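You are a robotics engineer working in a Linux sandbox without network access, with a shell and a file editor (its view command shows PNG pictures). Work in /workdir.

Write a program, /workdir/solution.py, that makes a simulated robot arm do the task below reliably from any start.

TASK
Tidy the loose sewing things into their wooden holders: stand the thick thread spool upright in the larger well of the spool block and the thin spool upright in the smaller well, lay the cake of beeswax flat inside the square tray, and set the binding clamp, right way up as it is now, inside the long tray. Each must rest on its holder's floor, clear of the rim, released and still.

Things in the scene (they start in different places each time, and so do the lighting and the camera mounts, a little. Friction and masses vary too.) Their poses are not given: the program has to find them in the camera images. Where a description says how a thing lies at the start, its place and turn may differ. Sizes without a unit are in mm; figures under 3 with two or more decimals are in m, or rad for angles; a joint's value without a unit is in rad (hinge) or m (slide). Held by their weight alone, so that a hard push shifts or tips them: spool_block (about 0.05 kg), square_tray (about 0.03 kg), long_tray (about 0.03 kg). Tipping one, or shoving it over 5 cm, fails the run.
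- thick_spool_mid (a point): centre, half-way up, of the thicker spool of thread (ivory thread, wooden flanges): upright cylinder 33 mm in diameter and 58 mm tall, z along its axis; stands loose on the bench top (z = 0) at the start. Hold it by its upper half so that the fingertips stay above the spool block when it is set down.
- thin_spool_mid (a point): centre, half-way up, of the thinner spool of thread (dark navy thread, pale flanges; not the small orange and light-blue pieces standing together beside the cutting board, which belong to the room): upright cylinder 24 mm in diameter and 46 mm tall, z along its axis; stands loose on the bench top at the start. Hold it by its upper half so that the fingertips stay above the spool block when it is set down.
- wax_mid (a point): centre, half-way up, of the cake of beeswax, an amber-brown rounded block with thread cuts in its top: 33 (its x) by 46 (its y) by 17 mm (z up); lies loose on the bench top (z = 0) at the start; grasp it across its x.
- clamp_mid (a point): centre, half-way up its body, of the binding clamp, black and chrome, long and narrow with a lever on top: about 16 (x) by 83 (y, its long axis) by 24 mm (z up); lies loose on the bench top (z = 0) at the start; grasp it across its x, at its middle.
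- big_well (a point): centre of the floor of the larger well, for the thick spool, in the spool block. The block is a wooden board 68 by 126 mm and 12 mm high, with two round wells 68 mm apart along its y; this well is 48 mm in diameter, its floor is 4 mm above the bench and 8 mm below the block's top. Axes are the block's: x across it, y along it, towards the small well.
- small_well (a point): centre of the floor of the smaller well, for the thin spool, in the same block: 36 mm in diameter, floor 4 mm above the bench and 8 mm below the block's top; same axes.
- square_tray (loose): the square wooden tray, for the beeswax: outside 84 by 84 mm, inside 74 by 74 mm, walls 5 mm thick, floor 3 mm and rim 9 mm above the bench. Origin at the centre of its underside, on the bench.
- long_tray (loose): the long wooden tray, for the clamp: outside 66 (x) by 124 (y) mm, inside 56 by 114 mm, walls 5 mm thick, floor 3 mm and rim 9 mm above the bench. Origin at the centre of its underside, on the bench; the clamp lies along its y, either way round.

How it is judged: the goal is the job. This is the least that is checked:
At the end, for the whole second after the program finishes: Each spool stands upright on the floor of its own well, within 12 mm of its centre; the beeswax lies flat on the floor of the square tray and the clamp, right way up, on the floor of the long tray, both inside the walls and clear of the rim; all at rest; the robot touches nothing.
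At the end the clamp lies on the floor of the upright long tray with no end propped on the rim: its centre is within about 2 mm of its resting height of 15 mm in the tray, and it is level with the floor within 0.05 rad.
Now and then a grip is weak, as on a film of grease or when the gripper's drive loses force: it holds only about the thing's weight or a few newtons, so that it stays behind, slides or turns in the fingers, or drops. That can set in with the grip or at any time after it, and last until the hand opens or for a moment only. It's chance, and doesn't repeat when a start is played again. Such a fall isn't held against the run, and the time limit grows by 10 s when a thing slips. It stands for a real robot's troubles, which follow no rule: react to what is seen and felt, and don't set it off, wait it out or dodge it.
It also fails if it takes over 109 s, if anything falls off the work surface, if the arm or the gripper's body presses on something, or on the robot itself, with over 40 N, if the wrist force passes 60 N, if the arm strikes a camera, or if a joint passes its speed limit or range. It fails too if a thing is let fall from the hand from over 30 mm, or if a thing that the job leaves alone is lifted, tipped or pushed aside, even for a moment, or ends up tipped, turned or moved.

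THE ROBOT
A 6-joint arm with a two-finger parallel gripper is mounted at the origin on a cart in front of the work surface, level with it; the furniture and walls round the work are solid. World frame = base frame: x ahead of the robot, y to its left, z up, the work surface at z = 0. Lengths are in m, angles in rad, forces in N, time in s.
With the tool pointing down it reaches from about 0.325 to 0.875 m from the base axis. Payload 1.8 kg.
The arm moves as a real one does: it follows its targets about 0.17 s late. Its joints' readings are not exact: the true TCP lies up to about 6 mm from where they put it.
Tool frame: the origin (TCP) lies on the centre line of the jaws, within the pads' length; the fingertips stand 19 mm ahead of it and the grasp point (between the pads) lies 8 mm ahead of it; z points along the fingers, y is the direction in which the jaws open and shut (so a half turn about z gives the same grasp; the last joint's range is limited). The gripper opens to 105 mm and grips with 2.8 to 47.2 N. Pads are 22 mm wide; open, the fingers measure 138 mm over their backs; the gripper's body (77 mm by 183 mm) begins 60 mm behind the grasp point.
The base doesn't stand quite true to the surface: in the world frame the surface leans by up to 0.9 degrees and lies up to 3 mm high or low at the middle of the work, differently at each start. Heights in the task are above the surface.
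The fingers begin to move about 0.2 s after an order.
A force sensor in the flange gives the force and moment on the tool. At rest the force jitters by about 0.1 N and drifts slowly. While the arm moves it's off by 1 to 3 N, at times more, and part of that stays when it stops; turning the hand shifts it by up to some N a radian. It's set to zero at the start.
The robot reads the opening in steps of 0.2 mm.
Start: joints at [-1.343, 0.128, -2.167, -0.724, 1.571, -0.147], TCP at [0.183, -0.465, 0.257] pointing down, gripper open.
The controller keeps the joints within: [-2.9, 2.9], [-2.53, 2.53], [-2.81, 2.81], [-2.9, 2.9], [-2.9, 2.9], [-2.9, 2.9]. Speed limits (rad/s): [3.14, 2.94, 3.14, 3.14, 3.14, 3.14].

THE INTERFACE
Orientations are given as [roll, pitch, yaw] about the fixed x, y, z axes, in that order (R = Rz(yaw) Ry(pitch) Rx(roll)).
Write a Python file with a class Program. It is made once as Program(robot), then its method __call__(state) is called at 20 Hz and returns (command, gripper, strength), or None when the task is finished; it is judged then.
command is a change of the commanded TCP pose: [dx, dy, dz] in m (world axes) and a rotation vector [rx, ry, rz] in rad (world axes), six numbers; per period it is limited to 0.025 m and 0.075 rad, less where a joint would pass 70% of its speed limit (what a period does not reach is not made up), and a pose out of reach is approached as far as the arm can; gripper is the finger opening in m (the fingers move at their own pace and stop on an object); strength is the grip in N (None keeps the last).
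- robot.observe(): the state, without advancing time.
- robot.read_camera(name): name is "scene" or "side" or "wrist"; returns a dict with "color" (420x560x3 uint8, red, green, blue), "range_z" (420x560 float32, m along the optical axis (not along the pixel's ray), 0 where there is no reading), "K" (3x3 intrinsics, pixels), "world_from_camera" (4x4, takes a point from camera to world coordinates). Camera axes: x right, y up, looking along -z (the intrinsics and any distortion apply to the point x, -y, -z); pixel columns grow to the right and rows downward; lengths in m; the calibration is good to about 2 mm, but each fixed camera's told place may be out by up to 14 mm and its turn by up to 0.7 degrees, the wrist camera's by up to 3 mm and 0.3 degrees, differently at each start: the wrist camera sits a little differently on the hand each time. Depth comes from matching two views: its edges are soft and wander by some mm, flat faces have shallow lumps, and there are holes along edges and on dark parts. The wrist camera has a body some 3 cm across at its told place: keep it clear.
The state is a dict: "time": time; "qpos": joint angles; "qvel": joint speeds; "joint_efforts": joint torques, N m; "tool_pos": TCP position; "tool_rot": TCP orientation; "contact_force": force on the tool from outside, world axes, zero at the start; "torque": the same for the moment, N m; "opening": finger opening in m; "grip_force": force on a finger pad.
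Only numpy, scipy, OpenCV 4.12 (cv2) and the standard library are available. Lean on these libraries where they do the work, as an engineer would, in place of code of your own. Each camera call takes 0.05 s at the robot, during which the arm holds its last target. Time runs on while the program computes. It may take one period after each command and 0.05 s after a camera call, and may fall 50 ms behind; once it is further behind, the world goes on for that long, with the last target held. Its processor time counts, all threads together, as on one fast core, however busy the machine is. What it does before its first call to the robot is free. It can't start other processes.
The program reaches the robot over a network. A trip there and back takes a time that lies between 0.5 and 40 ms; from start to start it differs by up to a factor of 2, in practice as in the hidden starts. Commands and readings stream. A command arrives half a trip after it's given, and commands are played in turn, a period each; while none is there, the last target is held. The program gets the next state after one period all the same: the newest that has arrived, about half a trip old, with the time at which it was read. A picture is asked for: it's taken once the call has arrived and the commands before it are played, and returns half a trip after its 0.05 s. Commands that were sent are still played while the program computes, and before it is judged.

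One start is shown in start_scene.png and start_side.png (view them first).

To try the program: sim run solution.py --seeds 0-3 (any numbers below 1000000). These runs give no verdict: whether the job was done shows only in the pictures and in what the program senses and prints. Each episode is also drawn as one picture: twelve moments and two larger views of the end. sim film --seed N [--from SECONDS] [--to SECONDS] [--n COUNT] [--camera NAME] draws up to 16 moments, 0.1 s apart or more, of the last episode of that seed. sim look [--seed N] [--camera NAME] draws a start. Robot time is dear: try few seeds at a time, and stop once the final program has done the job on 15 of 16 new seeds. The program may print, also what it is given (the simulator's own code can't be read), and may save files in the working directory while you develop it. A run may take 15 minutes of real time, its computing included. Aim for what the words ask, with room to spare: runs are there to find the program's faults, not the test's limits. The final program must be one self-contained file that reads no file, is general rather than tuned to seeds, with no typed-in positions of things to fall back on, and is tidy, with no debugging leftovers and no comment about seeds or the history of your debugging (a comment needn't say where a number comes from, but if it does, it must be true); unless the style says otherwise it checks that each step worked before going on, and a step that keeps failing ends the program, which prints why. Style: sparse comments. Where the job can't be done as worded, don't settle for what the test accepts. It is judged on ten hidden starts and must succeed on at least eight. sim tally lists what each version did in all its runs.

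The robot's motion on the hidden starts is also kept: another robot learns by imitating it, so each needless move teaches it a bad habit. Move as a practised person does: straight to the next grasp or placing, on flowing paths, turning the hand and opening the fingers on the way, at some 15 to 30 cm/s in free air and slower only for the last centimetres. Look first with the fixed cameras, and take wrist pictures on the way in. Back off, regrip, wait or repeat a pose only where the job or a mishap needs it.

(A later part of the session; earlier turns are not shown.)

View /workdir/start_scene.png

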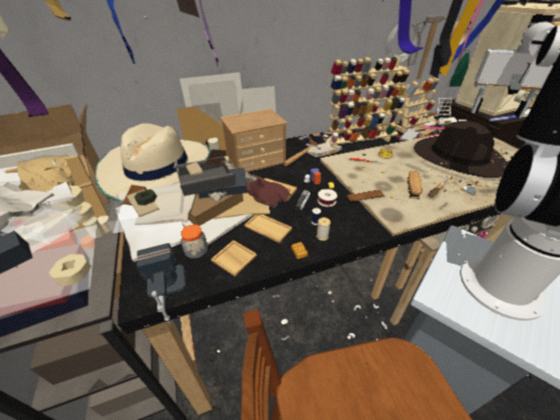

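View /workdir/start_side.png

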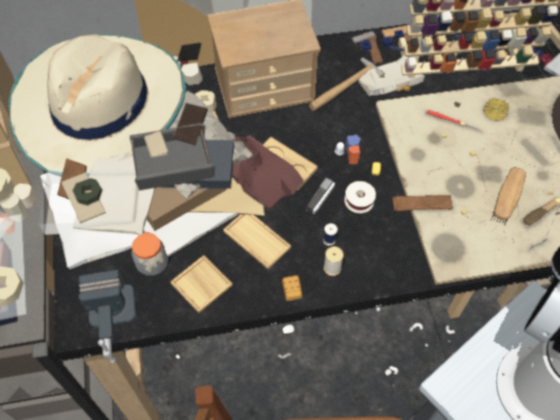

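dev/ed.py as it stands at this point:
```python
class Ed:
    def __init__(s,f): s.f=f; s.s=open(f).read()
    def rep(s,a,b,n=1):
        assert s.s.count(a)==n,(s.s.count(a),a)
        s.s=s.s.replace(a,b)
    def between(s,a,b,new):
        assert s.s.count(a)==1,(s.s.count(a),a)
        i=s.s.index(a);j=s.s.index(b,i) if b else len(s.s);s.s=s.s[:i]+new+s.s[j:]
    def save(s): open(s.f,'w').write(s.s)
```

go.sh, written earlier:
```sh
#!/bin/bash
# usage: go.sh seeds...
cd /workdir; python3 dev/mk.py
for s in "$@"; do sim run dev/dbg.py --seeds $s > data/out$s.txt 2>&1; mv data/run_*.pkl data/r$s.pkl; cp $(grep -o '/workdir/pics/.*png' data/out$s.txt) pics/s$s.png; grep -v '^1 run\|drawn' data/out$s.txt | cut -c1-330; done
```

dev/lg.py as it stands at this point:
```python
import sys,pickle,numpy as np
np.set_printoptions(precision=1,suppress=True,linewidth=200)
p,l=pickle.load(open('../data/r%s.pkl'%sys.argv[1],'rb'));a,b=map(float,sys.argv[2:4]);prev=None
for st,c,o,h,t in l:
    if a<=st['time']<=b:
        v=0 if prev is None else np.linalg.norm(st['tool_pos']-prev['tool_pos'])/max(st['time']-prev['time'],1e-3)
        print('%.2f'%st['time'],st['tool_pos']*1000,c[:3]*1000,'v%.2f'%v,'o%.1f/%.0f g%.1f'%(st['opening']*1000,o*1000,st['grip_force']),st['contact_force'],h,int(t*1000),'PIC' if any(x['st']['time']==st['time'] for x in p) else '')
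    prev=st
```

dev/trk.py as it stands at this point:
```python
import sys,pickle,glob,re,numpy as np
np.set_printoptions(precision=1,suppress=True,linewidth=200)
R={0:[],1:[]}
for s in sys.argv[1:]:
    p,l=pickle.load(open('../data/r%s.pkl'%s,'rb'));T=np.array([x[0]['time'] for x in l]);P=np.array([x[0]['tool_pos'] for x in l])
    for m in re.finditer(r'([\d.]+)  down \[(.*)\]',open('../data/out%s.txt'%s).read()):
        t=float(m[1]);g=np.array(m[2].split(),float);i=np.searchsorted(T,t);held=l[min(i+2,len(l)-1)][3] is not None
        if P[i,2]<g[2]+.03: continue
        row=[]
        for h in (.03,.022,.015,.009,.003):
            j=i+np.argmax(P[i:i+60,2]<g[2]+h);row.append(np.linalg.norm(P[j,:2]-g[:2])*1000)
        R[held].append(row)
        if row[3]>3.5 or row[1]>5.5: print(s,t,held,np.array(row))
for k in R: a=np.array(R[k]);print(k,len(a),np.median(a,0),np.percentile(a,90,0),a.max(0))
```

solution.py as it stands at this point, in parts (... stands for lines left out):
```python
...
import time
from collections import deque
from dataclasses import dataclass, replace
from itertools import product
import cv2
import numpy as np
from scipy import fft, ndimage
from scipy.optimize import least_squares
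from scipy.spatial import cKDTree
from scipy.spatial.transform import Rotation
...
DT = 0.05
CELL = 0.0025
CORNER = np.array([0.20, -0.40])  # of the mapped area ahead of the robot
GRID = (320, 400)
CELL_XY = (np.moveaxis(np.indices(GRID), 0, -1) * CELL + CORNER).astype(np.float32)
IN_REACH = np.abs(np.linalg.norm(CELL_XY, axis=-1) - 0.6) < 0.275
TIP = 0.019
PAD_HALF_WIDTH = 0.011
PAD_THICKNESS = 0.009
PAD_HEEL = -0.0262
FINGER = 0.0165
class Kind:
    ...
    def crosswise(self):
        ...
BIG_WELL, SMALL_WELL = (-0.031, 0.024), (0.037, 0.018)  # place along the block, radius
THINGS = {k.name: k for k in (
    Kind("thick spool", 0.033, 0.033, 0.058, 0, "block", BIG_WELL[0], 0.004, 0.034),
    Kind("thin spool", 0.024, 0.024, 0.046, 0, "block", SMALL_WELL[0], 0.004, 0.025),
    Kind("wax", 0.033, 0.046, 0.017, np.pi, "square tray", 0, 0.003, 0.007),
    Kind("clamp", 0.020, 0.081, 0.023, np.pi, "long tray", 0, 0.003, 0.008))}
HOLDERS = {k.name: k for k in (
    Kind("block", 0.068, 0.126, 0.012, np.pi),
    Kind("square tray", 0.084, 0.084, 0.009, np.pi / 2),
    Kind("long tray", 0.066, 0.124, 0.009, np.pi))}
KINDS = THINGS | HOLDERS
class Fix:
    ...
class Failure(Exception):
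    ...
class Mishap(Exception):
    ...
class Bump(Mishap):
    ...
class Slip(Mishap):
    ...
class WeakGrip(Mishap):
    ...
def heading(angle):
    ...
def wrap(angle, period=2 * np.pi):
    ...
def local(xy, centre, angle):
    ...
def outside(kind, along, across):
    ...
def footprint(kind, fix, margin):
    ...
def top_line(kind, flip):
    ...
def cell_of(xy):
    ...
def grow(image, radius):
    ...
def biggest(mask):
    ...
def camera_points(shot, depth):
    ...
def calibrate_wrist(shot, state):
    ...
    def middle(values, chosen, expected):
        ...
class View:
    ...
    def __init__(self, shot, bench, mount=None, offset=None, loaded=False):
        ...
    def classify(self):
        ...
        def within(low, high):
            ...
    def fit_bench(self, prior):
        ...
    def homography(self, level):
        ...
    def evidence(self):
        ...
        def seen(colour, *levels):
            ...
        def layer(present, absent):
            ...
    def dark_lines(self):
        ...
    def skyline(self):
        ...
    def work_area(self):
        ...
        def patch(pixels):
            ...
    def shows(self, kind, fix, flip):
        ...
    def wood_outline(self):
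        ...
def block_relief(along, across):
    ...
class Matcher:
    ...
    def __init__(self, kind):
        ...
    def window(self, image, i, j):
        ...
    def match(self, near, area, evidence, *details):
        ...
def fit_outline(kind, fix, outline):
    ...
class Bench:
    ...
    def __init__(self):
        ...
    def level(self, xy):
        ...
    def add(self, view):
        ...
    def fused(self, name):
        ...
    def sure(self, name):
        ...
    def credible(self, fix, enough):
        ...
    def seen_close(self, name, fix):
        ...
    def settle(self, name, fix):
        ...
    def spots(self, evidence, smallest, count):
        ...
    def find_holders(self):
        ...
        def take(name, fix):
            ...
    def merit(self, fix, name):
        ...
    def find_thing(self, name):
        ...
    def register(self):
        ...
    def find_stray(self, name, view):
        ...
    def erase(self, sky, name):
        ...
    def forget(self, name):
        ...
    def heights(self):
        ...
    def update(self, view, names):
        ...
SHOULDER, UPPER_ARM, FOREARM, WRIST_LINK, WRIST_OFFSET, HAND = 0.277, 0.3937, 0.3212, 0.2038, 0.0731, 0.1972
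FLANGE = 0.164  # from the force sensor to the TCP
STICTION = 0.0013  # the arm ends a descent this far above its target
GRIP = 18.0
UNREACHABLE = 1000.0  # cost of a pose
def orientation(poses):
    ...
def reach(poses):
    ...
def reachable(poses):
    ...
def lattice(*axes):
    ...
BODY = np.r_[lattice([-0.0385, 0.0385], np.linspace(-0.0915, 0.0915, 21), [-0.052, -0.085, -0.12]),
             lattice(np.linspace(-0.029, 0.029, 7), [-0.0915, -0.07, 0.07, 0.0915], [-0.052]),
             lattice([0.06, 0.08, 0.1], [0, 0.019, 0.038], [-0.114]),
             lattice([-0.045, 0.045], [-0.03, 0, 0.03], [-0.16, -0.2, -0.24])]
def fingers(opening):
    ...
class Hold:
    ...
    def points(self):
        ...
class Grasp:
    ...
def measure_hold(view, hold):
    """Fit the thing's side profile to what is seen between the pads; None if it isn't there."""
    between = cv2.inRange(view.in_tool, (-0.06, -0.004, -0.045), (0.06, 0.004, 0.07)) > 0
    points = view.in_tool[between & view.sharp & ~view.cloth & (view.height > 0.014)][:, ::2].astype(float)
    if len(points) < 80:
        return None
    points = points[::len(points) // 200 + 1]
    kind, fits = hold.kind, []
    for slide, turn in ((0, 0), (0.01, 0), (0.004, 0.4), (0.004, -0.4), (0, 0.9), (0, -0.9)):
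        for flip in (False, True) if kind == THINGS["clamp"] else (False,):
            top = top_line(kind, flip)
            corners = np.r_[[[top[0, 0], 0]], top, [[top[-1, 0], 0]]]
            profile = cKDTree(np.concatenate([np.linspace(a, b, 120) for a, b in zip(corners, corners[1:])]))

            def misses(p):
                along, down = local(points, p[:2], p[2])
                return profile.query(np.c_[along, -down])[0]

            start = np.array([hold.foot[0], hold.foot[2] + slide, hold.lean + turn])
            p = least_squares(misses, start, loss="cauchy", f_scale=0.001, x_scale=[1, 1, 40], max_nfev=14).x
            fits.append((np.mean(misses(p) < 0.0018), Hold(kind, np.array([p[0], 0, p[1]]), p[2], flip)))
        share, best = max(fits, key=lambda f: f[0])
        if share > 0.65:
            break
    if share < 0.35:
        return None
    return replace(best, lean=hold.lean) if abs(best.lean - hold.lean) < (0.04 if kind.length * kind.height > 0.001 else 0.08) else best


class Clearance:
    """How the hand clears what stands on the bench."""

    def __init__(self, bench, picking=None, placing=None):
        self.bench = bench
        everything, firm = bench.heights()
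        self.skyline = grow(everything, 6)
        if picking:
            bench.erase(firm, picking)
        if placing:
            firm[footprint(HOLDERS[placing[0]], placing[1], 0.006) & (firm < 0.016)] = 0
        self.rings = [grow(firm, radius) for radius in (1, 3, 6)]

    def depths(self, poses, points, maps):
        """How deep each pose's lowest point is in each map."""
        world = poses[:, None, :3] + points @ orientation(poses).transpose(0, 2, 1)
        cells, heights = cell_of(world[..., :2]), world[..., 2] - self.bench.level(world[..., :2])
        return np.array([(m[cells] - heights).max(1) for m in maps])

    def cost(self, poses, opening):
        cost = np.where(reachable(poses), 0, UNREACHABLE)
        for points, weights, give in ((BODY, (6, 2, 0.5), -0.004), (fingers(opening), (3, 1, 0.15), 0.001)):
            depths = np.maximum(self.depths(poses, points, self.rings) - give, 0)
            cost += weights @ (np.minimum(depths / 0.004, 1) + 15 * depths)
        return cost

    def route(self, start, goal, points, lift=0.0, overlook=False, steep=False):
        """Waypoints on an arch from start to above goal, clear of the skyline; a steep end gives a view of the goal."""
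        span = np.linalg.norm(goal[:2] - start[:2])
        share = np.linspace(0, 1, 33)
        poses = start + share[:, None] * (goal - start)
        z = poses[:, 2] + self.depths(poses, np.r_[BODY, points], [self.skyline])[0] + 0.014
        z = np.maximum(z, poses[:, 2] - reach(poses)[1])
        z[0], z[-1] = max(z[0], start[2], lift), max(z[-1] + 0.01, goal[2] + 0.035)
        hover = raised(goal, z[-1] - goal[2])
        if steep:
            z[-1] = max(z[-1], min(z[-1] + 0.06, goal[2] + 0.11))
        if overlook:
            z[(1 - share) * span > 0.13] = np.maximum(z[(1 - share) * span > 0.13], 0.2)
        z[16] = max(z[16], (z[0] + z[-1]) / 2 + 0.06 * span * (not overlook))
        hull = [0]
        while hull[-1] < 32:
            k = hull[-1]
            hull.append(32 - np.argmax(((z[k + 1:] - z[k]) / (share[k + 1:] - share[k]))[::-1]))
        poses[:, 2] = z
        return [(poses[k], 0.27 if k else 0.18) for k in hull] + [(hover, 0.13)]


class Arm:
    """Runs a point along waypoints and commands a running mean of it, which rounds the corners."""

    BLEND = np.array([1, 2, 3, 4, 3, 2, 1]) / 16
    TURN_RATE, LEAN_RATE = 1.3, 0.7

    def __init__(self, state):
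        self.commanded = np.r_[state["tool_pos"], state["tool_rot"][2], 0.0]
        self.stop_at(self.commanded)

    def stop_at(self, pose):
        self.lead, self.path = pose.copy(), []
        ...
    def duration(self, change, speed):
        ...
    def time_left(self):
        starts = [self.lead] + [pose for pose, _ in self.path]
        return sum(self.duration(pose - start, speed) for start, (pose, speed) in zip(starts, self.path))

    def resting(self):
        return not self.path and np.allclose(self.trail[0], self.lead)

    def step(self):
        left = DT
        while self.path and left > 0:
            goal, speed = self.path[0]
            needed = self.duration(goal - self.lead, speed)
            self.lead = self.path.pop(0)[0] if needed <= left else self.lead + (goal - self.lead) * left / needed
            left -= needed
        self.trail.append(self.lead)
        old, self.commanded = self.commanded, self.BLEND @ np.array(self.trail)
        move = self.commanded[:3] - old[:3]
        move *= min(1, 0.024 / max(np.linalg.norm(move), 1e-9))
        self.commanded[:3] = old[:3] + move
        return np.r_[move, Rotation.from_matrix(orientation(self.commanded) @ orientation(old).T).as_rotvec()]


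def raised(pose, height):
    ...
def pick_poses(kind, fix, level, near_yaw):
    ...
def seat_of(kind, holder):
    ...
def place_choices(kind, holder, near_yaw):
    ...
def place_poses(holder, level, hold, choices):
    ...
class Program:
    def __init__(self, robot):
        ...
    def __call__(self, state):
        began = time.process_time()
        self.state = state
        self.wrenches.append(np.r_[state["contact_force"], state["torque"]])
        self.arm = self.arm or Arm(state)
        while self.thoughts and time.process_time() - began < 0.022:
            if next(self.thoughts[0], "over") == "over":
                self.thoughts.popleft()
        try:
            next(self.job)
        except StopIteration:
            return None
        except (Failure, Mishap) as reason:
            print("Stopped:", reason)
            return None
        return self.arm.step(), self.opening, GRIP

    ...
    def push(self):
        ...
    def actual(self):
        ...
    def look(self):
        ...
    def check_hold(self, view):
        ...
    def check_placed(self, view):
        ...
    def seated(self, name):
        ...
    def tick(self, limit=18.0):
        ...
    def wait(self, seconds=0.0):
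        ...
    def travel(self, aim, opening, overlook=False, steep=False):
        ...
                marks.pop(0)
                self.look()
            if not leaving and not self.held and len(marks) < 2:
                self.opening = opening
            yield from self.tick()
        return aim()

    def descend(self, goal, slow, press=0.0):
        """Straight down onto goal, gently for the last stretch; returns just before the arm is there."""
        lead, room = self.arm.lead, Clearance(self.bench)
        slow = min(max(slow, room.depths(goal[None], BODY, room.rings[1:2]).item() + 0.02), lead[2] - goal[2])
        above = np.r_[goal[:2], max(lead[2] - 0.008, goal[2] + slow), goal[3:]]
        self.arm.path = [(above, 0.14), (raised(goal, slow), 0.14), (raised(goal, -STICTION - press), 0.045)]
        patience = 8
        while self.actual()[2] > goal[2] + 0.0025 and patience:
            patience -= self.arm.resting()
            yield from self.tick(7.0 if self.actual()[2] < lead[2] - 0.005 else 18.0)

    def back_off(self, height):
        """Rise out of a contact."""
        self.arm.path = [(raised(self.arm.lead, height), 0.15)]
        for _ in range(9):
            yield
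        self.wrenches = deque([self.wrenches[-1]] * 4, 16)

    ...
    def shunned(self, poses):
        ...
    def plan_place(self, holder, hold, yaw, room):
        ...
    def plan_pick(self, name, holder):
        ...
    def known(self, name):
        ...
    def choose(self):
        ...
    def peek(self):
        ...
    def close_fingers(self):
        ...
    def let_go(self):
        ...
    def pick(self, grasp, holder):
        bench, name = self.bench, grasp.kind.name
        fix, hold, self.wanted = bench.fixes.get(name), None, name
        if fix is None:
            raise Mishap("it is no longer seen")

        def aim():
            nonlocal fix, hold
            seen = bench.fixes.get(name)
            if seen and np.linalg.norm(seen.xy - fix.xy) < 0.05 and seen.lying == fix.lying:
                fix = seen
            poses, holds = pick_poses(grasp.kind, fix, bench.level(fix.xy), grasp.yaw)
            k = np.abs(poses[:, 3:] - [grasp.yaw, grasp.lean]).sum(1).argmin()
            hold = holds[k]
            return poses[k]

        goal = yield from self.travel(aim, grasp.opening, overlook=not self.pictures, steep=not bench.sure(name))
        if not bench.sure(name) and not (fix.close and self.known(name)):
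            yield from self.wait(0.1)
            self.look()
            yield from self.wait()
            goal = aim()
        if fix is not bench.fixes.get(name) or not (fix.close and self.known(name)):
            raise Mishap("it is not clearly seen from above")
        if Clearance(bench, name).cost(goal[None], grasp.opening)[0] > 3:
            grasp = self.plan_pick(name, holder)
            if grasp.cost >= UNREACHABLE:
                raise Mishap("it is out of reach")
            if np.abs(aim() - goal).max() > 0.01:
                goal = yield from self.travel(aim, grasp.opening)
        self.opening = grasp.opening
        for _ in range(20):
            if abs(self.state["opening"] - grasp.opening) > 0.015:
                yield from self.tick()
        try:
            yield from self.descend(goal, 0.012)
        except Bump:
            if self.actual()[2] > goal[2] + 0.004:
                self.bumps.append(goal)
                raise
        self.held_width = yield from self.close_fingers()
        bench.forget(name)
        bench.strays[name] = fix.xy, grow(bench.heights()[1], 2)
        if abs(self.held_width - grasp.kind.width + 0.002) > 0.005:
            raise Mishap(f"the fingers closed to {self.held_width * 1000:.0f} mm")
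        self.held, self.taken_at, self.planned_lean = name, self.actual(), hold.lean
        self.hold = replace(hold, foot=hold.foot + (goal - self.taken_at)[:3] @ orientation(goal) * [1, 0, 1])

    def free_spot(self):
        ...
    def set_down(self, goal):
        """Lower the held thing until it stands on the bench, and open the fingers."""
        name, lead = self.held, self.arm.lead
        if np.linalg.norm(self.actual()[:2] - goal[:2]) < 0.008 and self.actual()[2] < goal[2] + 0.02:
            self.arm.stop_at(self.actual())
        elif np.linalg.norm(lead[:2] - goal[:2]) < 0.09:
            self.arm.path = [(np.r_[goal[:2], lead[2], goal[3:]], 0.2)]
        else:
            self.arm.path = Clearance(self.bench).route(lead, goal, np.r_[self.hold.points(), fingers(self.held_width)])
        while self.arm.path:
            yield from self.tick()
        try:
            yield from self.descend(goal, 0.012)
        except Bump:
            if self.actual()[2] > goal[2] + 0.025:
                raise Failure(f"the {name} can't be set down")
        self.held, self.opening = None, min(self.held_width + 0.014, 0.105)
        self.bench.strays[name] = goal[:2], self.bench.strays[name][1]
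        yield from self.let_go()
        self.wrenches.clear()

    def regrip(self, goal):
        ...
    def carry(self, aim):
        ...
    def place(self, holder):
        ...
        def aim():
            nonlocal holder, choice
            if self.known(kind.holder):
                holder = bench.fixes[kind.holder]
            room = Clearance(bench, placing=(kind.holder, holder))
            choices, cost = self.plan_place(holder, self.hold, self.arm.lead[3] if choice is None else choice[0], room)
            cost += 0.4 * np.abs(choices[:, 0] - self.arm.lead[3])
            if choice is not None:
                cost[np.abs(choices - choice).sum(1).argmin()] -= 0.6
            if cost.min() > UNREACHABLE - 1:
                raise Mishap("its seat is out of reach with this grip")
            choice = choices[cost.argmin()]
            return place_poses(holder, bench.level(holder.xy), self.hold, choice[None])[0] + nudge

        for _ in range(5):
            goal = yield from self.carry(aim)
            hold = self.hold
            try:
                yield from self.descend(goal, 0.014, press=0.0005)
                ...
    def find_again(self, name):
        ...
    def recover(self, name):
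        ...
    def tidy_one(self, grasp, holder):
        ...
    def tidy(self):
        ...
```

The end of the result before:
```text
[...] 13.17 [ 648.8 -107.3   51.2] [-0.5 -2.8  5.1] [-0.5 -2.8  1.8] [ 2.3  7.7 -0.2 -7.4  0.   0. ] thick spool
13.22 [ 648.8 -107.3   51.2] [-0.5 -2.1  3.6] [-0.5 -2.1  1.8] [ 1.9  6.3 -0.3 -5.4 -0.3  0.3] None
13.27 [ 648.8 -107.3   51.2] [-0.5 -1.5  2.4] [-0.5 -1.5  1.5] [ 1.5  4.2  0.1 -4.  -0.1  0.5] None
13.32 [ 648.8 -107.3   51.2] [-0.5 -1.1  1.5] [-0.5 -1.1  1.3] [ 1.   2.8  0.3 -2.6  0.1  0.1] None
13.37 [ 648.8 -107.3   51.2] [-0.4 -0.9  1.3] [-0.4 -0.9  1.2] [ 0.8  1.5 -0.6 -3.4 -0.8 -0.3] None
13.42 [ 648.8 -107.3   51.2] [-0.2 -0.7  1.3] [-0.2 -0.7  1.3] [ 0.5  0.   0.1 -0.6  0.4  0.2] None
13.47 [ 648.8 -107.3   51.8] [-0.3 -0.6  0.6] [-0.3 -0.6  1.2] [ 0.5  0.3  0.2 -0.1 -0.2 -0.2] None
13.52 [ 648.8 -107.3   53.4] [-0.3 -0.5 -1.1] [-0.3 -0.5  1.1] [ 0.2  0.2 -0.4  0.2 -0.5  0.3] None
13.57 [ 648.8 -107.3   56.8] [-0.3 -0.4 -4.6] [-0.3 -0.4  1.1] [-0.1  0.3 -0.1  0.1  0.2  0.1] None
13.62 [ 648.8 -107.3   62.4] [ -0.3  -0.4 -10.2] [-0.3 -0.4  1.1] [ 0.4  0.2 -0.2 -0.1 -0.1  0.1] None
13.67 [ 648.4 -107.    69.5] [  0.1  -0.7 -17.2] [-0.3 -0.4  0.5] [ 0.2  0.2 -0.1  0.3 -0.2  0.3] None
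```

```bash
cd /workdir/dev && cp ../solution.py v_before_trim.py && python3 - <<'E'
from ed import Ed
e=Ed('../solution.py')
e.rep('''    TURN_RATE, LEAN_RATE = 1.3, 0.7

    def __init__(self, state):
        self.commanded = np.r_[state["tool_pos"], state["tool_rot"][2], 0.0]
''','''    TURN_RATE, LEAN_RATE = 1.3, 0.7
    LAG = 0.21

    def __init__(self, state):
        self.commanded = np.r_[state["tool_pos"], state["tool_rot"][2], 0.0]
        self.history = deque(maxlen=10)
        self.trim = np.zeros(3)
''')
e.rep('''    def step(self):
        left = DT
''','''    def correction(self, state):
        """Change of the sideways trim that helps sticking joints along."""
        self.history.append(np.r_[state["time"], self.commanded[:2]])
        times, *track = np.transpose(self.history)
        behind = [np.interp(state["time"] - self.LAG, times, axis) for axis in track] - state["tool_pos"][:2]
        change = 0.5 * (np.r_[np.clip(0.8 * behind, -0.006, 0.006), 0] - self.trim)
        self.trim += change
        return change

    def step(self, state):
        left = DT
''')
e.rep('''        move *= min(1, 0.024 / max(np.linalg.norm(move), 1e-9))
        self.commanded[:3] = old[:3] + move
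''','''        move *= min(1, 0.02 / max(np.linalg.norm(move), 1e-9))
        self.commanded[:3] = old[:3] + move
        move += self.correction(state)
''')
e.rep('self.arm.step(),','self.arm.step(state),')
e.save()
E
python3 trk.py 21 25 | tail -2;  ./go.sh 21 25 | grep -v ' hold \|shows True\| held\|released\| down '; python3 trk.py 21 25
```

```text
0 8 [5.7 4.8 4.2 3.5 1.7] [9.  7.  6.2 4.7 2.5] [11.1  9.   8.1  6.1  2.9]
1 8 [5.  4.8 4.3 2.8 0.9] [9.  7.7 6.  4.9 3.1] [9.8 8.  7.1 5.2 3.4]
seed 21: ran (32.4 s, 0.07 s of it while the program computed)
  peaks (forces smoothed over 0.04 s; joint_speed as a share of its limit): {'wrist_N': 8.16, 'joint_speed': 0.48}
  printed:
    0.3 pick clamp  [ 2.838 -0.023  0.     0.038] block 623,-101,155 s0.70 d1.7 | clamp 589,23,-1 s0.70 d2.0 | long  571,279,4 s0.95 d2.1 | squar 545,175,84 s0.95 d1.5 | thick 380,157,0 s0.89 d0.3 | thin  447,130,0 s0.84 d0.2 | wax 435,55,64 s0.86 d1.2
    6.7 peek block 637,-98,155 s0.79 d0.3* | long  587,282,3 s0.99 d15.0 | squar 560,178,84 s1.16 d0.4* | thick 395,160,0 s0.89 d0.3 | thin  462,132,0 s0.84 d0.2 | wax 450,58,65 s0.61 d1.0*
       at [ 0.4861  0.0162  0.09   -2.6959 -0.5   ] [-0.25  1.03 -2.53 -2.38  1.88  2.52]
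    13.8 pick thick spool  [0.687 0.053 0.    0.051] 
        sits [-3.4 12.7] base 2.4 False
    20.0 pick wax  [1.891 1.072 0.    0.051] 
        sits [-2.3 -1.1] base 3.9 False
    25.4 pick thin spool  [ 5.432 -0.115  0.     0.042] 
        sits [-0.3 -4.8] base 2.0 False
        sits [-2.9  0.8] base 3.9 False
    end 31.1 block 637,-98,155 s0.79 d0.2* | long  588,282,3 s1.43 d0.3* | squar 560,179,84 s1.16 d0.1*
seed 25: ran (26.02 s, 0.08 s of it while the program computed)
  peaks (forces smoothed over 0.04 s; joint_speed as a share of its limit): {'wrist_N': 13.74, 'joint_speed': 0.63}
  printed:
    0.3 pick clamp  [ 3.462 -1.694  0.     0.038] block 610,-95,170 s0.59 d1.6 | clamp 487,286,83 s0.77 d1.9 | long  548,184,6 s0.89 d2.1 | thin  504,67,0 s0.85 d1.5 | wax 420,120,48 s0.93 d1.0
    The clamp: the grip has gone weak.
    9.0 pick thick spool  [0.54  0.133 0.    0.051] 
        sits [2.5 1.1] base 2.1 False
    14.2 pick wax  [2.9   0.794 0.45  0.051] 
        sits [-2.5 -1.8] base 3.9 False
    19.4 pick thin spool  [5.448 1.662 0.    0.042] 
        shows None
        sits [-0.   2.8] base 3.8 False
    end 24.7 block 616,-103,170 s1.29 d0.2* | long  551,176,7 s1.15 d0.2* | squar 627,79,6 s0.75 d0.2*
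25 20.4 False [2.7 3.5 4.6 5.3 6.6]
25 22.5 True [4.9 4.9 4.4 3.8 2.4]
0 8 [2.9 2.  2.2 2.7 1.8] [4.  3.  3.7 4.  4.4] [5.4 3.5 4.6 5.3 6.6]
1 8 [3.4 2.4 1.4 1.2 1.9] [4.7 4.8 4.5 3.4 3. ] [4.9 4.9 4.5 3.8 3.2]
```

```bash
cd /workdir/dev && cat > tr2.py <<'E'
import sys,pickle,re,numpy as np
np.set_printoptions(precision=1,suppress=True,linewidth=220)
for s in sys.argv[1:]:
    p,l=pickle.load(open('../data/r%s.pkl'%s,'rb'));T=np.array([x[0]['time'] for x in l]);P=np.array([x[0]['tool_pos'] for x in l]);C=np.array([x[1][:3] for x in l])
    for m in re.finditer(r'([\d.]+)  down \[(.*)\]',open('../data/out%s.txt'%s).read()):
        t=float(m[1]);g=np.array(m[2].split(),float);i=np.searchsorted(T,t)
        d=(P[i:i+34:2]-g[:3])*1000;c=(C[i:i+34:2]-g[:3])*1000
        r=g[:2]/np.linalg.norm(g[:2]);n=np.array([-r[1],r[0]])
        print(s,t);f=lambda a:' '.join('%5.1f'%x for x in a)
        print(' z ',f(d[:,2]));print(' r ',f(d[:,:2]@r));print(' t ',f(d[:,:2]@n))
E
python3 tr2.py 25 21; python3 lg.py 25 20.4 22.2
```

```text
25 4.0
 z   83.9  72.8  61.9  49.2  36.2  23.7  13.1   5.3   1.9   0.4   0.2   0.9   1.4   1.6   0.9   0.3   0.3
 r    1.6   2.9   4.3   3.0   1.5  -0.0  -2.2  -3.6  -1.2   0.7   1.2   1.8   2.2   2.2   0.7  -0.5  -0.4
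 t    3.5   3.3   3.2   3.3   3.5   2.8   1.4   0.1  -0.6  -0.8  -0.9  -1.0  -1.0  -1.0  -0.8  -0.7  -0.7
25 5.4
 z   -0.7  -1.3  -1.3  -2.4  -3.0  -2.0  -1.4  -1.4  -1.4   0.2   5.6  15.8  29.2  40.4  41.3  42.2  43.6
 r   -1.6  -2.7  -2.7  -3.8  -3.8  -1.0   0.6   0.6   0.6   1.3   1.5   0.1   1.3   2.7   1.7   0.5  -0.1
 t    0.2   0.4   0.4   0.5   0.5   0.1  -0.1  -0.1  -0.1  -0.2  -0.2  -0.0  -2.5 -10.8 -16.4 -24.6 -33.2
25 5.7
 z   -2.4  -3.0  -2.0  -1.4  -1.4  -1.4   0.2   5.6  15.8  29.2  40.4  41.3  42.2  43.6  44.5  45.2  45.3
 r   -3.8  -3.8  -1.0   0.6   0.6   0.6   1.3   1.5   0.1   1.3   2.7   1.7   0.5  -0.1  -1.0  -2.2  -3.4
 t    0.5   0.5   0.1  -0.1  -0.1  -0.1  -0.2  -0.2  -0.0  -2.5 -10.8 -16.4 -24.6 -33.2 -40.5 -47.8 -55.8
25 7.9
 z   47.2  48.2  46.3  39.3  29.5  18.7   9.8   4.5   1.4  -0.1  -0.3  -0.1  -0.1   0.3   6.7  20.6  34.2
 r   -4.6  -2.5  -1.6  -1.9  -1.5  -0.6  -0.6  -0.4  -0.1   0.0   0.2   0.4   0.4   0.6   0.6  -3.8 -15.7
 t   20.6  12.6   6.6   2.8   0.9  -0.2  -0.4  -0.4  -0.5  -0.5  -0.5  -0.5  -0.6  -0.6  -0.6  -2.8  -9.8
25 9.9
 z   38.3  43.3  46.3  46.7  42.6  30.8  18.6  10.1   4.7   1.7   0.6   0.5   0.7   0.7   0.7   0.7   1.1
 r   54.2  36.1  20.7  10.4   5.9   2.5   0.3  -1.4  -2.5  -1.0   0.6   1.1   1.5   1.7   1.9   1.7   0.2
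 t   46.1  29.7  15.9   5.9   0.3  -1.6  -1.4  -1.1  -0.9  -1.2  -1.5  -1.5  -1.4  -0.6  -0.3  -0.3  -0.0
25 13.2
 z   65.1  54.0  44.2  33.1  22.2  13.2   6.0   0.6  -0.5  -0.6  -0.9  -0.5   0.0   6.2  20.5  32.9  40.8
 r    0.8   2.4   3.7   1.7  -0.3  -1.1  -2.1  -3.0  -0.6   1.1   1.1   1.5   1.6   0.3  -2.5 -10.9 -32.8
 t   -4.4  -4.6  -4.8  -4.5  -3.5  -1.0   0.7   1.0   0.7   0.5   0.5   0.5   0.5   0.6   1.0   3.9  18.9
25 15.7
 z   61.7  54.4  44.9  33.5  21.9  13.2   8.0   4.8   2.9   1.1  -0.1  -0.3  -0.3  -0.3  -0.2  -0.4   0.5
 r   38.0  23.9  12.5   4.9  -1.5  -3.3  -1.0   1.4   1.7   0.5  -0.3  -0.4  -0.4  -0.4  -0.0   0.1   0.8
 t  -57.1 -35.6 -19.2  -8.8  -2.3   0.2  -0.0  -0.6  -0.5   0.1   0.4   0.5   0.5   0.5   0.4   0.4   0.1
25 18.2
 z   60.7  61.5  65.4  63.3  51.9  33.9  19.6  10.4   5.4   1.9  -0.4  -1.1  -1.0  -0.9  -0.6   4.2  19.1
 r  -69.5 -45.1 -22.1  -6.9  -1.8  -3.9  -4.6  -3.9  -2.4  -1.8  -1.8  -1.6  -1.3  -1.2  -1.2  -3.3  -3.5
 t   19.4  12.7   6.8   2.9   1.1   1.2   1.2   0.9   0.5   0.3   0.3   0.2   0.1   0.1   0.1   0.6   0.2
25 20.4
 z   44.7  44.9  43.2  41.4  32.7  20.7  11.1   3.5  -0.7  -1.7  -1.7  -1.0  -0.4   0.1  -1.0   0.6  10.4
 r   43.5  27.2  12.5   4.4   0.2  -2.7  -4.3  -6.2  -5.5  -2.6  -1.4  -0.8  -0.2   0.2  -2.2  -4.4  -4.4
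 t   -1.0  -1.7  -2.0  -2.1  -2.2  -2.3  -1.7   0.2   1.2   1.0   0.8   0.7   0.7   0.6   0.9   1.3   1.1
25 22.5
 z   55.4  60.8  66.7  67.2  57.0  42.3  28.2  16.3   8.9   4.5   1.4   1.1   1.1   0.2  -0.1  -0.5   3.6
 r  -50.1 -34.7 -20.6  -9.9  -5.7  -4.9  -4.8  -4.8  -3.6  -2.4  -2.1  -0.6  -0.1  -0.6  -0.6  -1.9  -4.8
 t   69.5  47.7  27.9  12.6   3.1  -0.7  -1.0  -1.0  -1.2  -1.1  -1.1  -1.3  -1.4  -1.3  -1.3  -1.0  -0.6
21 3.3
 z  101.5  88.4  73.1  58.1  44.4  31.3  19.9  11.2   5.6   2.3   0.7   0.4   0.4   0.3   0.3   0.3   0.3
 r  -17.0 -12.4  -7.7  -4.1  -1.4   0.4   0.6   0.1  -0.3  -0.1   0.1   0.3   0.4   0.4   0.5   0.5   0.5
 t   -5.7  -4.1  -3.0  -1.9  -1.1  -0.5  -0.2  -0.1  -0.1  -0.1  -0.1  -0.1  -0.2  -0.2  -0.2  -0.2  -0.2
21 12.8
 z   39.3  39.8  39.1  34.5  24.8  14.7   7.7   2.8  -0.6  -0.6  -1.0  -1.4  -1.5   0.3  11.2  27.7  50.9
 r    0.3   1.3   2.0   2.5   1.7   0.2  -0.9  -1.8  -2.5  -0.7  -0.2  -0.3  -0.4  -0.2  -1.1  -8.5 -38.3
 t    0.5   0.4   0.2   0.2   0.3   0.4   0.5   0.6   0.7   0.5   0.4   0.4   0.4   0.4   0.5  -0.4  -5.0
21 15.5
 z   94.0  81.2  67.6  55.2  43.0  30.1  18.6  10.5   5.5   2.1   0.2  -0.4   0.1   0.2   0.2   0.2   0.2
 r    4.6   3.9   3.1   2.8   2.7   2.1   1.0   0.1  -0.4  -1.1  -1.7  -1.8  -0.1   0.8   0.9   1.1   1.1
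 t    0.8   0.9   1.0   1.0   0.3  -0.1  -0.1   0.1   0.2   0.3   0.4   0.3  -0.5  -0.8  -0.8  -0.8  -0.8
21 18.8
 z   61.5  55.4  44.8  31.6  20.0  12.4   7.0   4.3   3.2   2.8   1.3   0.4   0.3  -0.9  -1.2  -2.2   7.1
 r  -44.5 -24.3 -11.4  -5.8  -2.7   0.3   1.3   1.9   2.7   2.8   0.8  -0.4  -0.4  -0.8  -0.9  -2.9  -2.8
 t   32.8  18.4   8.1   2.6   0.4  -0.4  -0.6  -0.6  -0.7  -0.7  -0.5  -0.4  -0.4  -0.3  -0.3  -0.1  -0.1
21 21.4
 z   59.3  56.1  52.7  46.8  38.8  28.3  17.8   9.9   4.3   1.4   0.5   0.5   0.8   0.8   0.8   0.8   0.7
 r   59.8  42.6  26.0  13.2   5.9   2.3   0.0  -2.2  -2.9  -0.7   1.0   1.4   1.9   2.1   2.2   1.1   0.4
 t  -61.1 -43.2 -25.3 -12.4  -5.4  -2.5  -1.6  -1.2  -0.7  -0.2  -0.0  -0.1  -0.2  -0.2  -0.2  -0.0   0.1
21 24.1
 z   66.1  67.1  66.4  61.4  49.8  36.6  23.4  13.9   8.2   4.4   1.5   0.2   0.1   0.3   0.4   0.6   5.3
 r  -39.0 -23.1 -11.5  -4.8  -3.3  -2.3  -2.5  -1.8  -0.4   0.5   0.4   0.5   0.7   0.9   1.0   1.0  -0.1
 t  -21.4 -12.8  -6.2  -2.3  -0.5  -0.1  -0.1  -0.2  -0.4  -0.5  -0.5  -0.5  -0.5  -0.6  -0.6  -0.6  -0.4
21 26.2
 z   42.7  44.9  45.2  43.3  34.9  22.7  13.1   6.1   1.4  -0.1  -0.1   0.3   0.8   1.1   0.9   0.5   1.9
 r   59.9  34.1  15.6   7.3   3.7   0.5  -1.1  -2.7  -3.4  -0.9   1.0   1.5   2.1   2.5   1.8   0.3  -1.5
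 t   14.5   8.6   4.4   2.4   2.2   2.6   2.8   1.6   0.2  -0.8  -1.1  -1.3  -1.3  -1.4  -1.3  -1.1  -0.8
21 28.9
 z   71.9  71.8  70.2  64.9  52.1  38.1  24.8  15.0   8.8   5.0   1.9   0.3   0.3   0.3   0.4   0.5   5.4
 r  -42.9 -25.7 -13.0  -4.8  -2.2  -1.1  -1.3  -1.0  -0.3   0.4   0.4   0.5   0.9   1.0   1.1   1.1   0.5
 t   49.8  30.2  14.6   4.9   0.4  -0.7  -0.7  -0.7  -0.8  -0.9  -0.9  -0.9  -1.0  -1.0  -1.0  -1.0  -0.9
20.43 [551.5  61.4  87.4] [518.   58.8  87.3] v0.16 o42.0/42 g0.0 [1.2 0.7 0.2] None 0 
20.48 [543.5  60.1  87.8] [512.9  58.1  84.5] v0.16 o42.0/42 g0.0 [1.5 1.3 1.3] None 0 
20.52 [535.5  58.8  87.6] [509.9  57.7  80.1] v0.16 o42.0/42 g0.0 [ 0.7 -0.3  1. ] None 0 
20.57 [527.7  57.8  87. ] [508.6  57.6  74.4] v0.16 o42.0/42 g0.0 [ 1.   1.3 -0.2] None 0 
20.62 [520.9  57.   85.9] [508.2  57.5  68.2] v0.14 o42.0/42 g0.0 [ 0.5  0.7 -0.4] None 0 
20.68 [515.9  56.3  85.4] [508.2  57.5  62.2] v0.10 o42.0/42 g0.0 [0.1 0.8 0.2] None 0 
20.73 [512.8  55.9  84.1] [508.2  57.5  57.1] v0.07 o42.0/42 g0.0 [0.7 0.8 1.3] None 0 
20.77 [510.5  55.6  80.7] [508.2  57.5  53.2] v0.08 o42.0/42 g0.0 [0.8 1.1 0.3] None 0 
20.82 [508.6  55.3  75.4] [508.2  57.5  50.1] v0.11 o42.0/42 g0.0 [ 1.   0.6 -0.1] None 0 
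20.88 [507.   55.1  69.3] [508.2  57.5  47.7] v0.13 o42.0/42 g0.0 [0.2 0.4 0.5] None 0 
20.93 [505.8  54.9  63.4] [508.2  57.5  45.6] v0.12 o42.0/42 g0.0 [-0.1 -0.2  0.5] None 0 
20.98 [505.   54.9  58.3] [508.2  57.5  43.9] v0.10 o42.0/42 g0.0 [1.  0.8 0.1] None 0 
21.02 [504.1  55.4  53.8] [508.2  57.5  42.6] v0.09 o42.0/42 g0.0 [1.2 0.7 1. ] None 0 
21.07 [503.1  56.1  49.7] [508.2  57.5  41.8] v0.08 o42.0/42 g0.0 [0.5 0.5 0.5] None 0 
21.12 [502.   57.   46.2] [508.2  57.5  41.5] v0.08 o42.0/42 g0.0 [0.6 0.7 0.2] None 0 
21.18 [501.6  57.7  43.5] [508.2  57.5  41.4] v0.06 o42.0/0 g0.0 [ 0.3  0.1 -0.3] None 0 
21.23 [502.6  58.1  42. ] [508.2  57.5  41.4] v0.04 o42.0/0 g0.0 [0.3 0.8 0.3] None 0 
21.27 [504.1  58.2  41.3] [508.2  57.5  41.4] v0.03 o42.0/0 g0.0 [0.5 0.4 0.2] None 0 
21.32 [505.5  58.2  41. ] [508.2  57.5  41.4] v0.03 o42.0/0 g0.0 [ 0.7  0.4 -0.2] None 0 
21.38 [506.3  58.2  40.9] [508.2  57.5  41.4] v0.02 o42.0/0 g0.0 [1.  0.9 0.1] None 0 
21.43 [506.7  58.2  41. ] [508.2  57.5  41.4] v0.01 o38.8/0 g0.0 [ 1.   0.6 -0.1] None 0 
21.48 [507.   58.2  41.3] [508.2  57.5  41.4] v0.01 o31.6/0 g0.0 [ 0.9  0.7 -0.2] None 0 
21.52 [507.3  58.1  41.7] [508.2  57.5  41.4] v0.01 o23.1/0 g17.1 [0.2 0.7 0.7] None 0 
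21.57 [507.7  58.1  42. ] [508.2  57.5  41.4] v0.01 o22.9/0 g17.8 [ 0.8  0.5 -0.5] None 0 
21.62 [508.   58.1  42.3] [508.2  57.5  41.9] v0.01 o22.9/0 g17.8 [ 0.3  0.5 -0.3] thin spool 8 
21.68 [508.2  58.1  42.6] [508.2  57.5  43.6] v0.01 o22.9/0 g17.8 [ 1.   0.3 -0.1] thin spool 0 
21.73 [508.3  58.1  42.8] [508.2  57.5  47. ] v0.00 o22.9/0 g17.8 [1.5 0.3 0.3] thin spool 0 
21.77 [507.2  58.2  42.3] [508.2  57.5  52.6] v0.02 o22.9/0 g17.8 [0.4 0.  0.2] thin spool 0 
21.82 [505.9  58.2  41.7] [508.5  56.8  59.6] v0.03 o22.9/0 g17.8 [ 0.3  0.7 -0.3] thin spool 0 
21.88 [504.9  58.2  41.9] [509.5  54.6  67.2] v0.02 o22.9/0 g17.8 [ 0.2  0.4 -0.5] thin spool 0 
21.93 [503.6  58.3  43.3] [511.5  50.2  74.5] v0.04 o22.9/0 g17.8 [ 0.7  0.5 -1.2] thin spool 0 
21.98 [503.1  58.3  47. ] [514.9  43.   80.6] v0.07 o22.9/0 g17.8 [ 0.7  1.4 -1. ] thin spool 0 
22.02 [503.7  58.1  53.1] [519.3  33.6  85.9] v0.12 o22.9/0 g17.8 [ 0.5  1.3 -0.2] thin spool 0 
22.07 [504.3  56.7  59.8] [524.3  22.7  90.5] v0.14 o22.9/0 g17.8 [ 1.   2.  -1.3] thin spool 0 
22.12 [505.4  53.1  66.3] [529.7  11.1  94.9] v0.15 o22.9/0 g17.8 [-0.6  1.8 -0.6] thin spool 0 
22.18 [508.7  47.2  73. ] [535.2  -0.5  98.9] v0.19 o22.9/0 g17.8 [ 0.3  0.8 -0.3] thin spool 18 PIC
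```

```bash
cd /workdir/dev && cp v_before_trim.py ../solution.py && python3 - <<'E'
from ed import Ed
e=Ed('../solution.py')
e.between('''    def descend(self, goal, slow, press=0.0):''','''    def back_off(''','''    def descend(self, goal, slow=0.012, press=0.0):
        """Straight down onto goal; the last stretch is gentle, and begins once the arm is in line."""
        arm, lead, room = self.arm, self.arm.lead, Clearance(self.bench)
        slow = min(max(slow, room.depths(goal[None], BODY, room.rings[1:2]).item() + 0.02), lead[2] - goal[2])
        above = np.r_[goal[:2], max(lead[2] - 0.008, goal[2] + slow), goal[3:]]
        arm.path = [(above, 0.14), (raised(goal, slow), 0.14)]
        last, patience = [(raised(goal, -STICTION - press), 0.045)], 12
        while last or self.actual()[2] > goal[2] + 0.0025 and patience:
            in_line = np.linalg.norm(self.actual()[:2] - goal[:2]) < 0.0035
            if last and (in_line and arm.time_left() < DT or not patience):
                arm.path, last, patience = arm.path + last, [], 8
            patience -= arm.resting()
            yield from self.tick(7.0 if self.actual()[2] < lead[2] - 0.005 else 18.0)

''')
e.rep('''            yield from self.descend(goal, 0.012)
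        except Bump:
            if self.actual()[2] > goal[2] + 0.004:''','''            yield from self.descend(goal, max(grasp.kind.height - grasp.kind.grip, 0.012))
        except Bump:
            if self.actual()[2] > goal[2] + 0.004:''')
e.rep('self.descend(goal, 0.012)','self.descend(goal)',2)
e.rep('self.descend(goal, 0.014, press','self.descend(goal, press')
e.save()
E
./go.sh 21 25 | grep -v ' hold \|shows True\| held\|released\| down '; python3 trk.py 21 25; python3 tr2.py 25
```

```bash
cd /workdir/dev && cat tp.py t3.py; ls ../data | tr '\n' ' '
```

```text
seed 21: ran (35.16 s, 0.08 s of it while the program computed)
  peaks (forces smoothed over 0.04 s; joint_speed as a share of its limit): {'wrist_N': 5.13, 'joint_speed': 0.48}
  printed:
    0.3 pick clamp  [ 2.838 -0.023  0.     0.038] block 623,-101,155 s0.70 d1.7 | clamp 589,23,-1 s0.70 d2.0 | long  571,279,4 s0.95 d2.1 | squar 545,175,84 s0.95 d1.5 | thick 380,157,0 s0.89 d0.3 | thin  447,130,0 s0.84 d0.2 | wax 435,55,64 s0.86 d1.2
    6.8 peek block 637,-98,155 s0.78 d0.3* | long  586,282,3 s1.00 d15.0 | squar 560,178,84 s1.14 d0.4* | thick 395,160,0 s0.89 d0.3 | thin  462,132,0 s0.84 d0.2 | wax 450,58,64 s0.64 d1.2*
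       at [ 0.4861  0.0162  0.09   -2.6959 -0.5   ] [-0.25  1.03 -2.53 -2.39  1.88  2.51]
    13.9 pick thick spool  [0.694 0.055 0.    0.051] 
        sits [-3.  11.8] base 2.3 False
    20.7 pick wax  [1.883 1.071 0.    0.051] 
        sits [-2.7 -0.5] base 3.9 False
    The wax: the grip has gone weak.
    27.6 pick thin spool  [ 5.45  -0.115  0.     0.042] 
        sits [-1.5 -2.8] base 1.9 False
        sits [-3.3  0.2] base 3.9 False
    end 33.8 block 637,-98,155 s0.78 d0.2* | long  588,282,3 s1.39 d0.3* | squar 560,179,84 s1.14 d0.1*
seed 25: ran (27.37 s, 0.08 s of it while the program computed)
  peaks (forces smoothed over 0.04 s; joint_speed as a share of its limit): {'wrist_N': 6.69, 'joint_speed': 0.46}
  printed:
    0.3 pick clamp  [ 3.462 -1.694  0.     0.038] block 610,-95,170 s0.59 d1.6 | clamp 487,286,83 s0.77 d1.9 | long  548,184,6 s0.89 d2.1 | thin  504,67,0 s0.85 d1.5 | wax 420,120,48 s0.93 d1.0
    8.3 pick thick spool  [0.543 0.133 0.    0.051] 
        sits [0.8 1.5] base 2.0 False
    14.6 pick wax  [1.637 0.807 0.    0.051] 
        sits [-1.1 -0.9] base 3.8 False
    20.4 pick thin spool  [5.815 0.095 0.    0.042] 
        shows None
        sits [-3.4  2.7] base 4.0 False
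    end 26.1 block 616,-103,170 s1.34 d0.2* | long  551,175,7 s1.14 d0.2* | squar 628,78,5 s0.76 d0.2*
21 22.2 False [10.6  8.3  3.6  0.9  2.5]
0 8 [4.  1.4 0.7 1.  2. ] [7.9 4.4 2.3 1.1 2.4] [10.6  8.3  3.6  1.2  2.5]
1 8 [2.6 1.9 1.4 0.8 0.5] [5.  4.2 2.9 1.1 0.7] [5.6 4.5 4.  1.4 0.8]
25 4.0
 z   83.8  71.9  59.1  46.2  33.0  21.9  13.8   8.1   4.0   1.2   0.2   0.1   0.2   0.2   0.2   0.2   0.4
 r   -2.2  -1.4  -1.1  -1.3  -2.3  -2.4  -1.6  -0.9  -0.5  -0.4  -0.3  -0.1   0.1   0.1   0.1   0.1   0.1
 t    0.8   0.6   0.6   0.6   0.8   0.8   0.7   0.6   0.6   0.5   0.5   0.5   0.5   0.5   0.5   0.5   0.5
25 7.2
 z   45.9  45.7  42.8  35.9  26.6  16.5  10.3   6.9   3.4   0.5  -0.5  -0.5  -0.5  -0.5   1.9  13.4  28.4
 r   -1.9  -0.1   0.4   0.0   0.2  -0.7  -0.9  -0.2   0.1  -0.2  -0.0   0.1   0.2   0.2   0.4  -0.0  -7.3
 t   17.0   9.5   3.7   0.7  -0.3  -0.3  -0.3  -0.4  -0.4  -0.4  -0.4  -0.4  -0.4  -0.4  -0.6  -2.7  -7.9
25 9.3
 z   41.3  45.2  46.8  46.1  39.3  31.2  26.9  26.2  26.2  25.0  21.7  16.8  11.6   6.9   2.6  -0.2  -1.2
 r   49.9  31.4  17.1  10.4   7.4   4.8   2.4   1.7   1.5   1.4   1.0   0.3  -0.4  -1.1  -1.8  -2.4  -2.4
 t   40.1  23.1   9.7   1.9  -0.9  -1.3  -1.0  -0.9  -0.8  -0.8  -0.7  -0.6  -0.5  -0.4  -0.2  -0.1  -0.1
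25 13.1
 z   70.7  58.0  45.7  34.1  23.3  16.1  13.5  13.7  13.7  13.7  12.9   9.5   4.6   0.4  -0.5  -0.9  -1.2
 r   -0.6   0.7   1.7   2.4   2.3   1.5   0.7   0.9   0.7   0.7   0.9   0.6  -0.1  -0.8  -0.2  -0.4  -0.4
 t   -3.7  -3.8  -3.9  -4.0  -4.0  -3.9  -3.8  -3.0  -1.8  -1.0  -0.7  -0.6  -0.5  -0.4  -0.4  -0.4  -0.4
25 16.1
 z   59.8  58.3  52.3  41.6  29.3  19.8  15.7  14.7  13.7  10.2   5.0   0.5  -1.4  -1.0  -0.6  -0.5  -0.5
 r   42.3  31.1  19.9  10.7   5.0   2.2   1.2   1.2   1.4   0.4  -1.4  -3.1  -3.7  -2.0  -1.1  -0.7  -0.4
 t  -69.5 -48.3 -28.0 -12.6  -4.5  -1.5  -0.9  -0.9  -0.9  -0.8  -0.5  -0.2  -0.1  -0.4  -0.5  -0.6  -0.6
25 18.8
 z   69.0  69.1  67.7  62.1  48.8  35.1  23.1  15.3  13.1  13.7  13.2  10.0   5.2   1.0  -0.5  -0.5  -0.5
 r  -57.3 -33.1 -14.0  -3.4  -1.9  -1.4  -1.2  -1.3  -0.8   0.2   0.8   0.7   0.2  -0.3   0.0   0.3   0.3
 t   21.6  14.8   9.9   7.7   6.4   5.7   4.8   3.0   1.3   0.3  -0.3  -0.5  -0.5  -0.5  -0.5  -0.6  -0.5
25 21.2
 z   42.9  46.1  46.0  43.1  37.1  28.9  23.8  22.8  22.6  20.7  16.4  11.1   6.0   1.7  -0.9  -1.6  -1.4
 r   66.4  42.6  22.7  11.5   7.3   4.2   1.7   1.2   1.3   1.2   0.6  -0.3  -1.2  -2.0  -2.5  -2.5  -2.2
 t    3.3   1.6   0.2  -0.8  -1.2  -1.0  -0.7  -0.7  -0.7  -0.7  -0.6  -0.4  -0.3  -0.2  -0.1  -0.1  -0.1
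25 23.9
 z   62.2  68.4  72.8  67.8  52.8  38.1  24.7  14.2   7.5   3.6   1.1   1.0   0.7   0.2   0.2   1.4  12.5
 r  -38.3 -23.2  -9.4  -2.0  -1.8  -1.6  -1.7  -1.6  -1.0  -0.4   0.0   1.2   1.2   1.0   1.0   0.2   0.8
 t   58.7  37.3  18.3   6.1   1.4   0.2  -0.0  -0.0  -0.2  -0.3  -0.3  -0.5  -0.5  -0.5  -0.5  -0.4  -0.5
```

```text
import sys,time,pickle,importlib,numpy as np,cv2
S=importlib.import_module(sys.argv[1])
def draw(B,name):
    ims=[]
    for k in ('wood','relief','clamp','wax'):
        e=B.fused(k)
        if k=='wax': e=np.where(B.fused('thin spool')>0,1,np.where(B.fused('thick spool')>0,1,e))
        im=cv2.cvtColor((e*100+110).astype('u1'),cv2.COLOR_GRAY2BGR);im=cv2.resize(im,None,fx=2,fy=2,interpolation=0)
        for n,f in B.fixes.items():
            K=S.KINDS[n];c=(f.xy-S.CORNER)/S.CELL*2+.5
            b=cv2.boxPoints(((c[1],c[0]),(K.width/S.CELL*2,K.length/S.CELL*2),-np.degrees(f.angle)))
            cv2.polylines(im,[np.rint(b).astype('i')],True,(0,200,0) if B.sure(n) else (0,0,255))
            if n=='block': q=(f.xy+S.heading(f.angle)*.037-S.CORNER)/S.CELL*2;cv2.circle(im,(int(q[1]),int(q[0])),14,(255,0,0))
        ims.append(im[::-1,::-1][110:530,130:620].copy())
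    cv2.putText(ims[0],name,(5,20),0,.7,(0,255,255),2)
    return np.hstack(ims)
def show(B): return ' | '.join('%s %.0f,%.0f,%.0f s%.2f d%.1f%s'%(n[:6],*(f.xy*1000),np.degrees(f.angle),f.score,f.doubt*1000,'*' if B.sure(n) else '') for n,f in sorted(B.fixes.items()))
if __name__=='__main__':
  out=[]
  for s in sys.argv[2:]:
    p,l=pickle.load(open('../data/%s.pkl'%s,'rb'));B=S.Bench();mount,off=S.calibrate_wrist(p[2],p[2]['st']);print(s,off*1000)
    for c in p[1:2]+p[3:]:
        t=time.process_time();v=S.View(c,B.plane,*((mount,off) if c['name']=='wrist' else ()));ts=[time.process_time()-t];t=time.process_time()
        for _ in B.update(v,list(S.THINGS)): ts.append(time.process_time()-t);t=time.process_time()
        ts.append(time.process_time()-t)
        print(' ',c['tag'],show(B), [int(x*1000) for x in ts] if len(out)<1 else '')
    out.append(draw(B,s))
  cv2.imwrite('/tmp/a.png',np.vstack(out))
import sys,pickle,numpy as np,cv2,glob,re
sys.path.insert(0,'..');import solution as S
for f in sorted(glob.glob('../data/r*.pkl'))+['../data/sv11.pkl']:
    p,l=pickle.load(open(f,'rb'));B=S.Bench();v=S.View(p[1],np.zeros(3))
    for _ in B.update(v,['holders']):pass
    g=p[1]['color'][...,0];bh=cv2.morphologyEx(cv2.GaussianBlur(p[1]['color'][...,2],(3,3),.7),cv2.MORPH_BLACKHAT,np.ones((5,5)))
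    bg=cv2.morphologyEx(cv2.GaussianBlur(p[1]['color'][...,1],(3,3),.7),cv2.MORPH_BLACKHAT,np.ones((5,5)))*~S.grow(~v.wood,1)
    m=cv2.warpPerspective(bg,v.homography(.008),S.GRID[::-1],flags=cv2.WARP_INVERSE_MAP)
    print(f,[(n,(x.xy*1000).round().tolist(),round(float(x.score),2),np.percentile(m[S.footprint(S.KINDS[n],x,-.011)],[90,97]).round().tolist()) for n,x in B.fixes.items() if n!='square tray'])
out0.txt out1.txt out10.txt out11.txt out13.txt out14.txt out18.txt out2.txt out20.txt out21.txt out22.txt out24.txt out25.txt out27.txt out28.txt out29.txt out3.txt out30.txt out33.txt out34.txt out4.txt out5.txt out6.txt out7.txt out8.txt pr13.pkl r0.pkl r1.pkl r10.pkl r11.pkl r13.pkl r14.pkl r18.pkl r2.pkl r20.pkl r21.pkl r22.pkl r24.pkl r25.pkl r27.pkl r28.pkl r29.pkl r3.pkl r30.pkl r33.pkl r34.pkl r4.pkl r5.pkl r6.pkl r7.pkl r8.pkl start0.pkl sv11.pkl sv24.pkl sv28.pkl sv3.pkl sv33.pkl sv34.pkl sv8.pkl sw24.pkl
```

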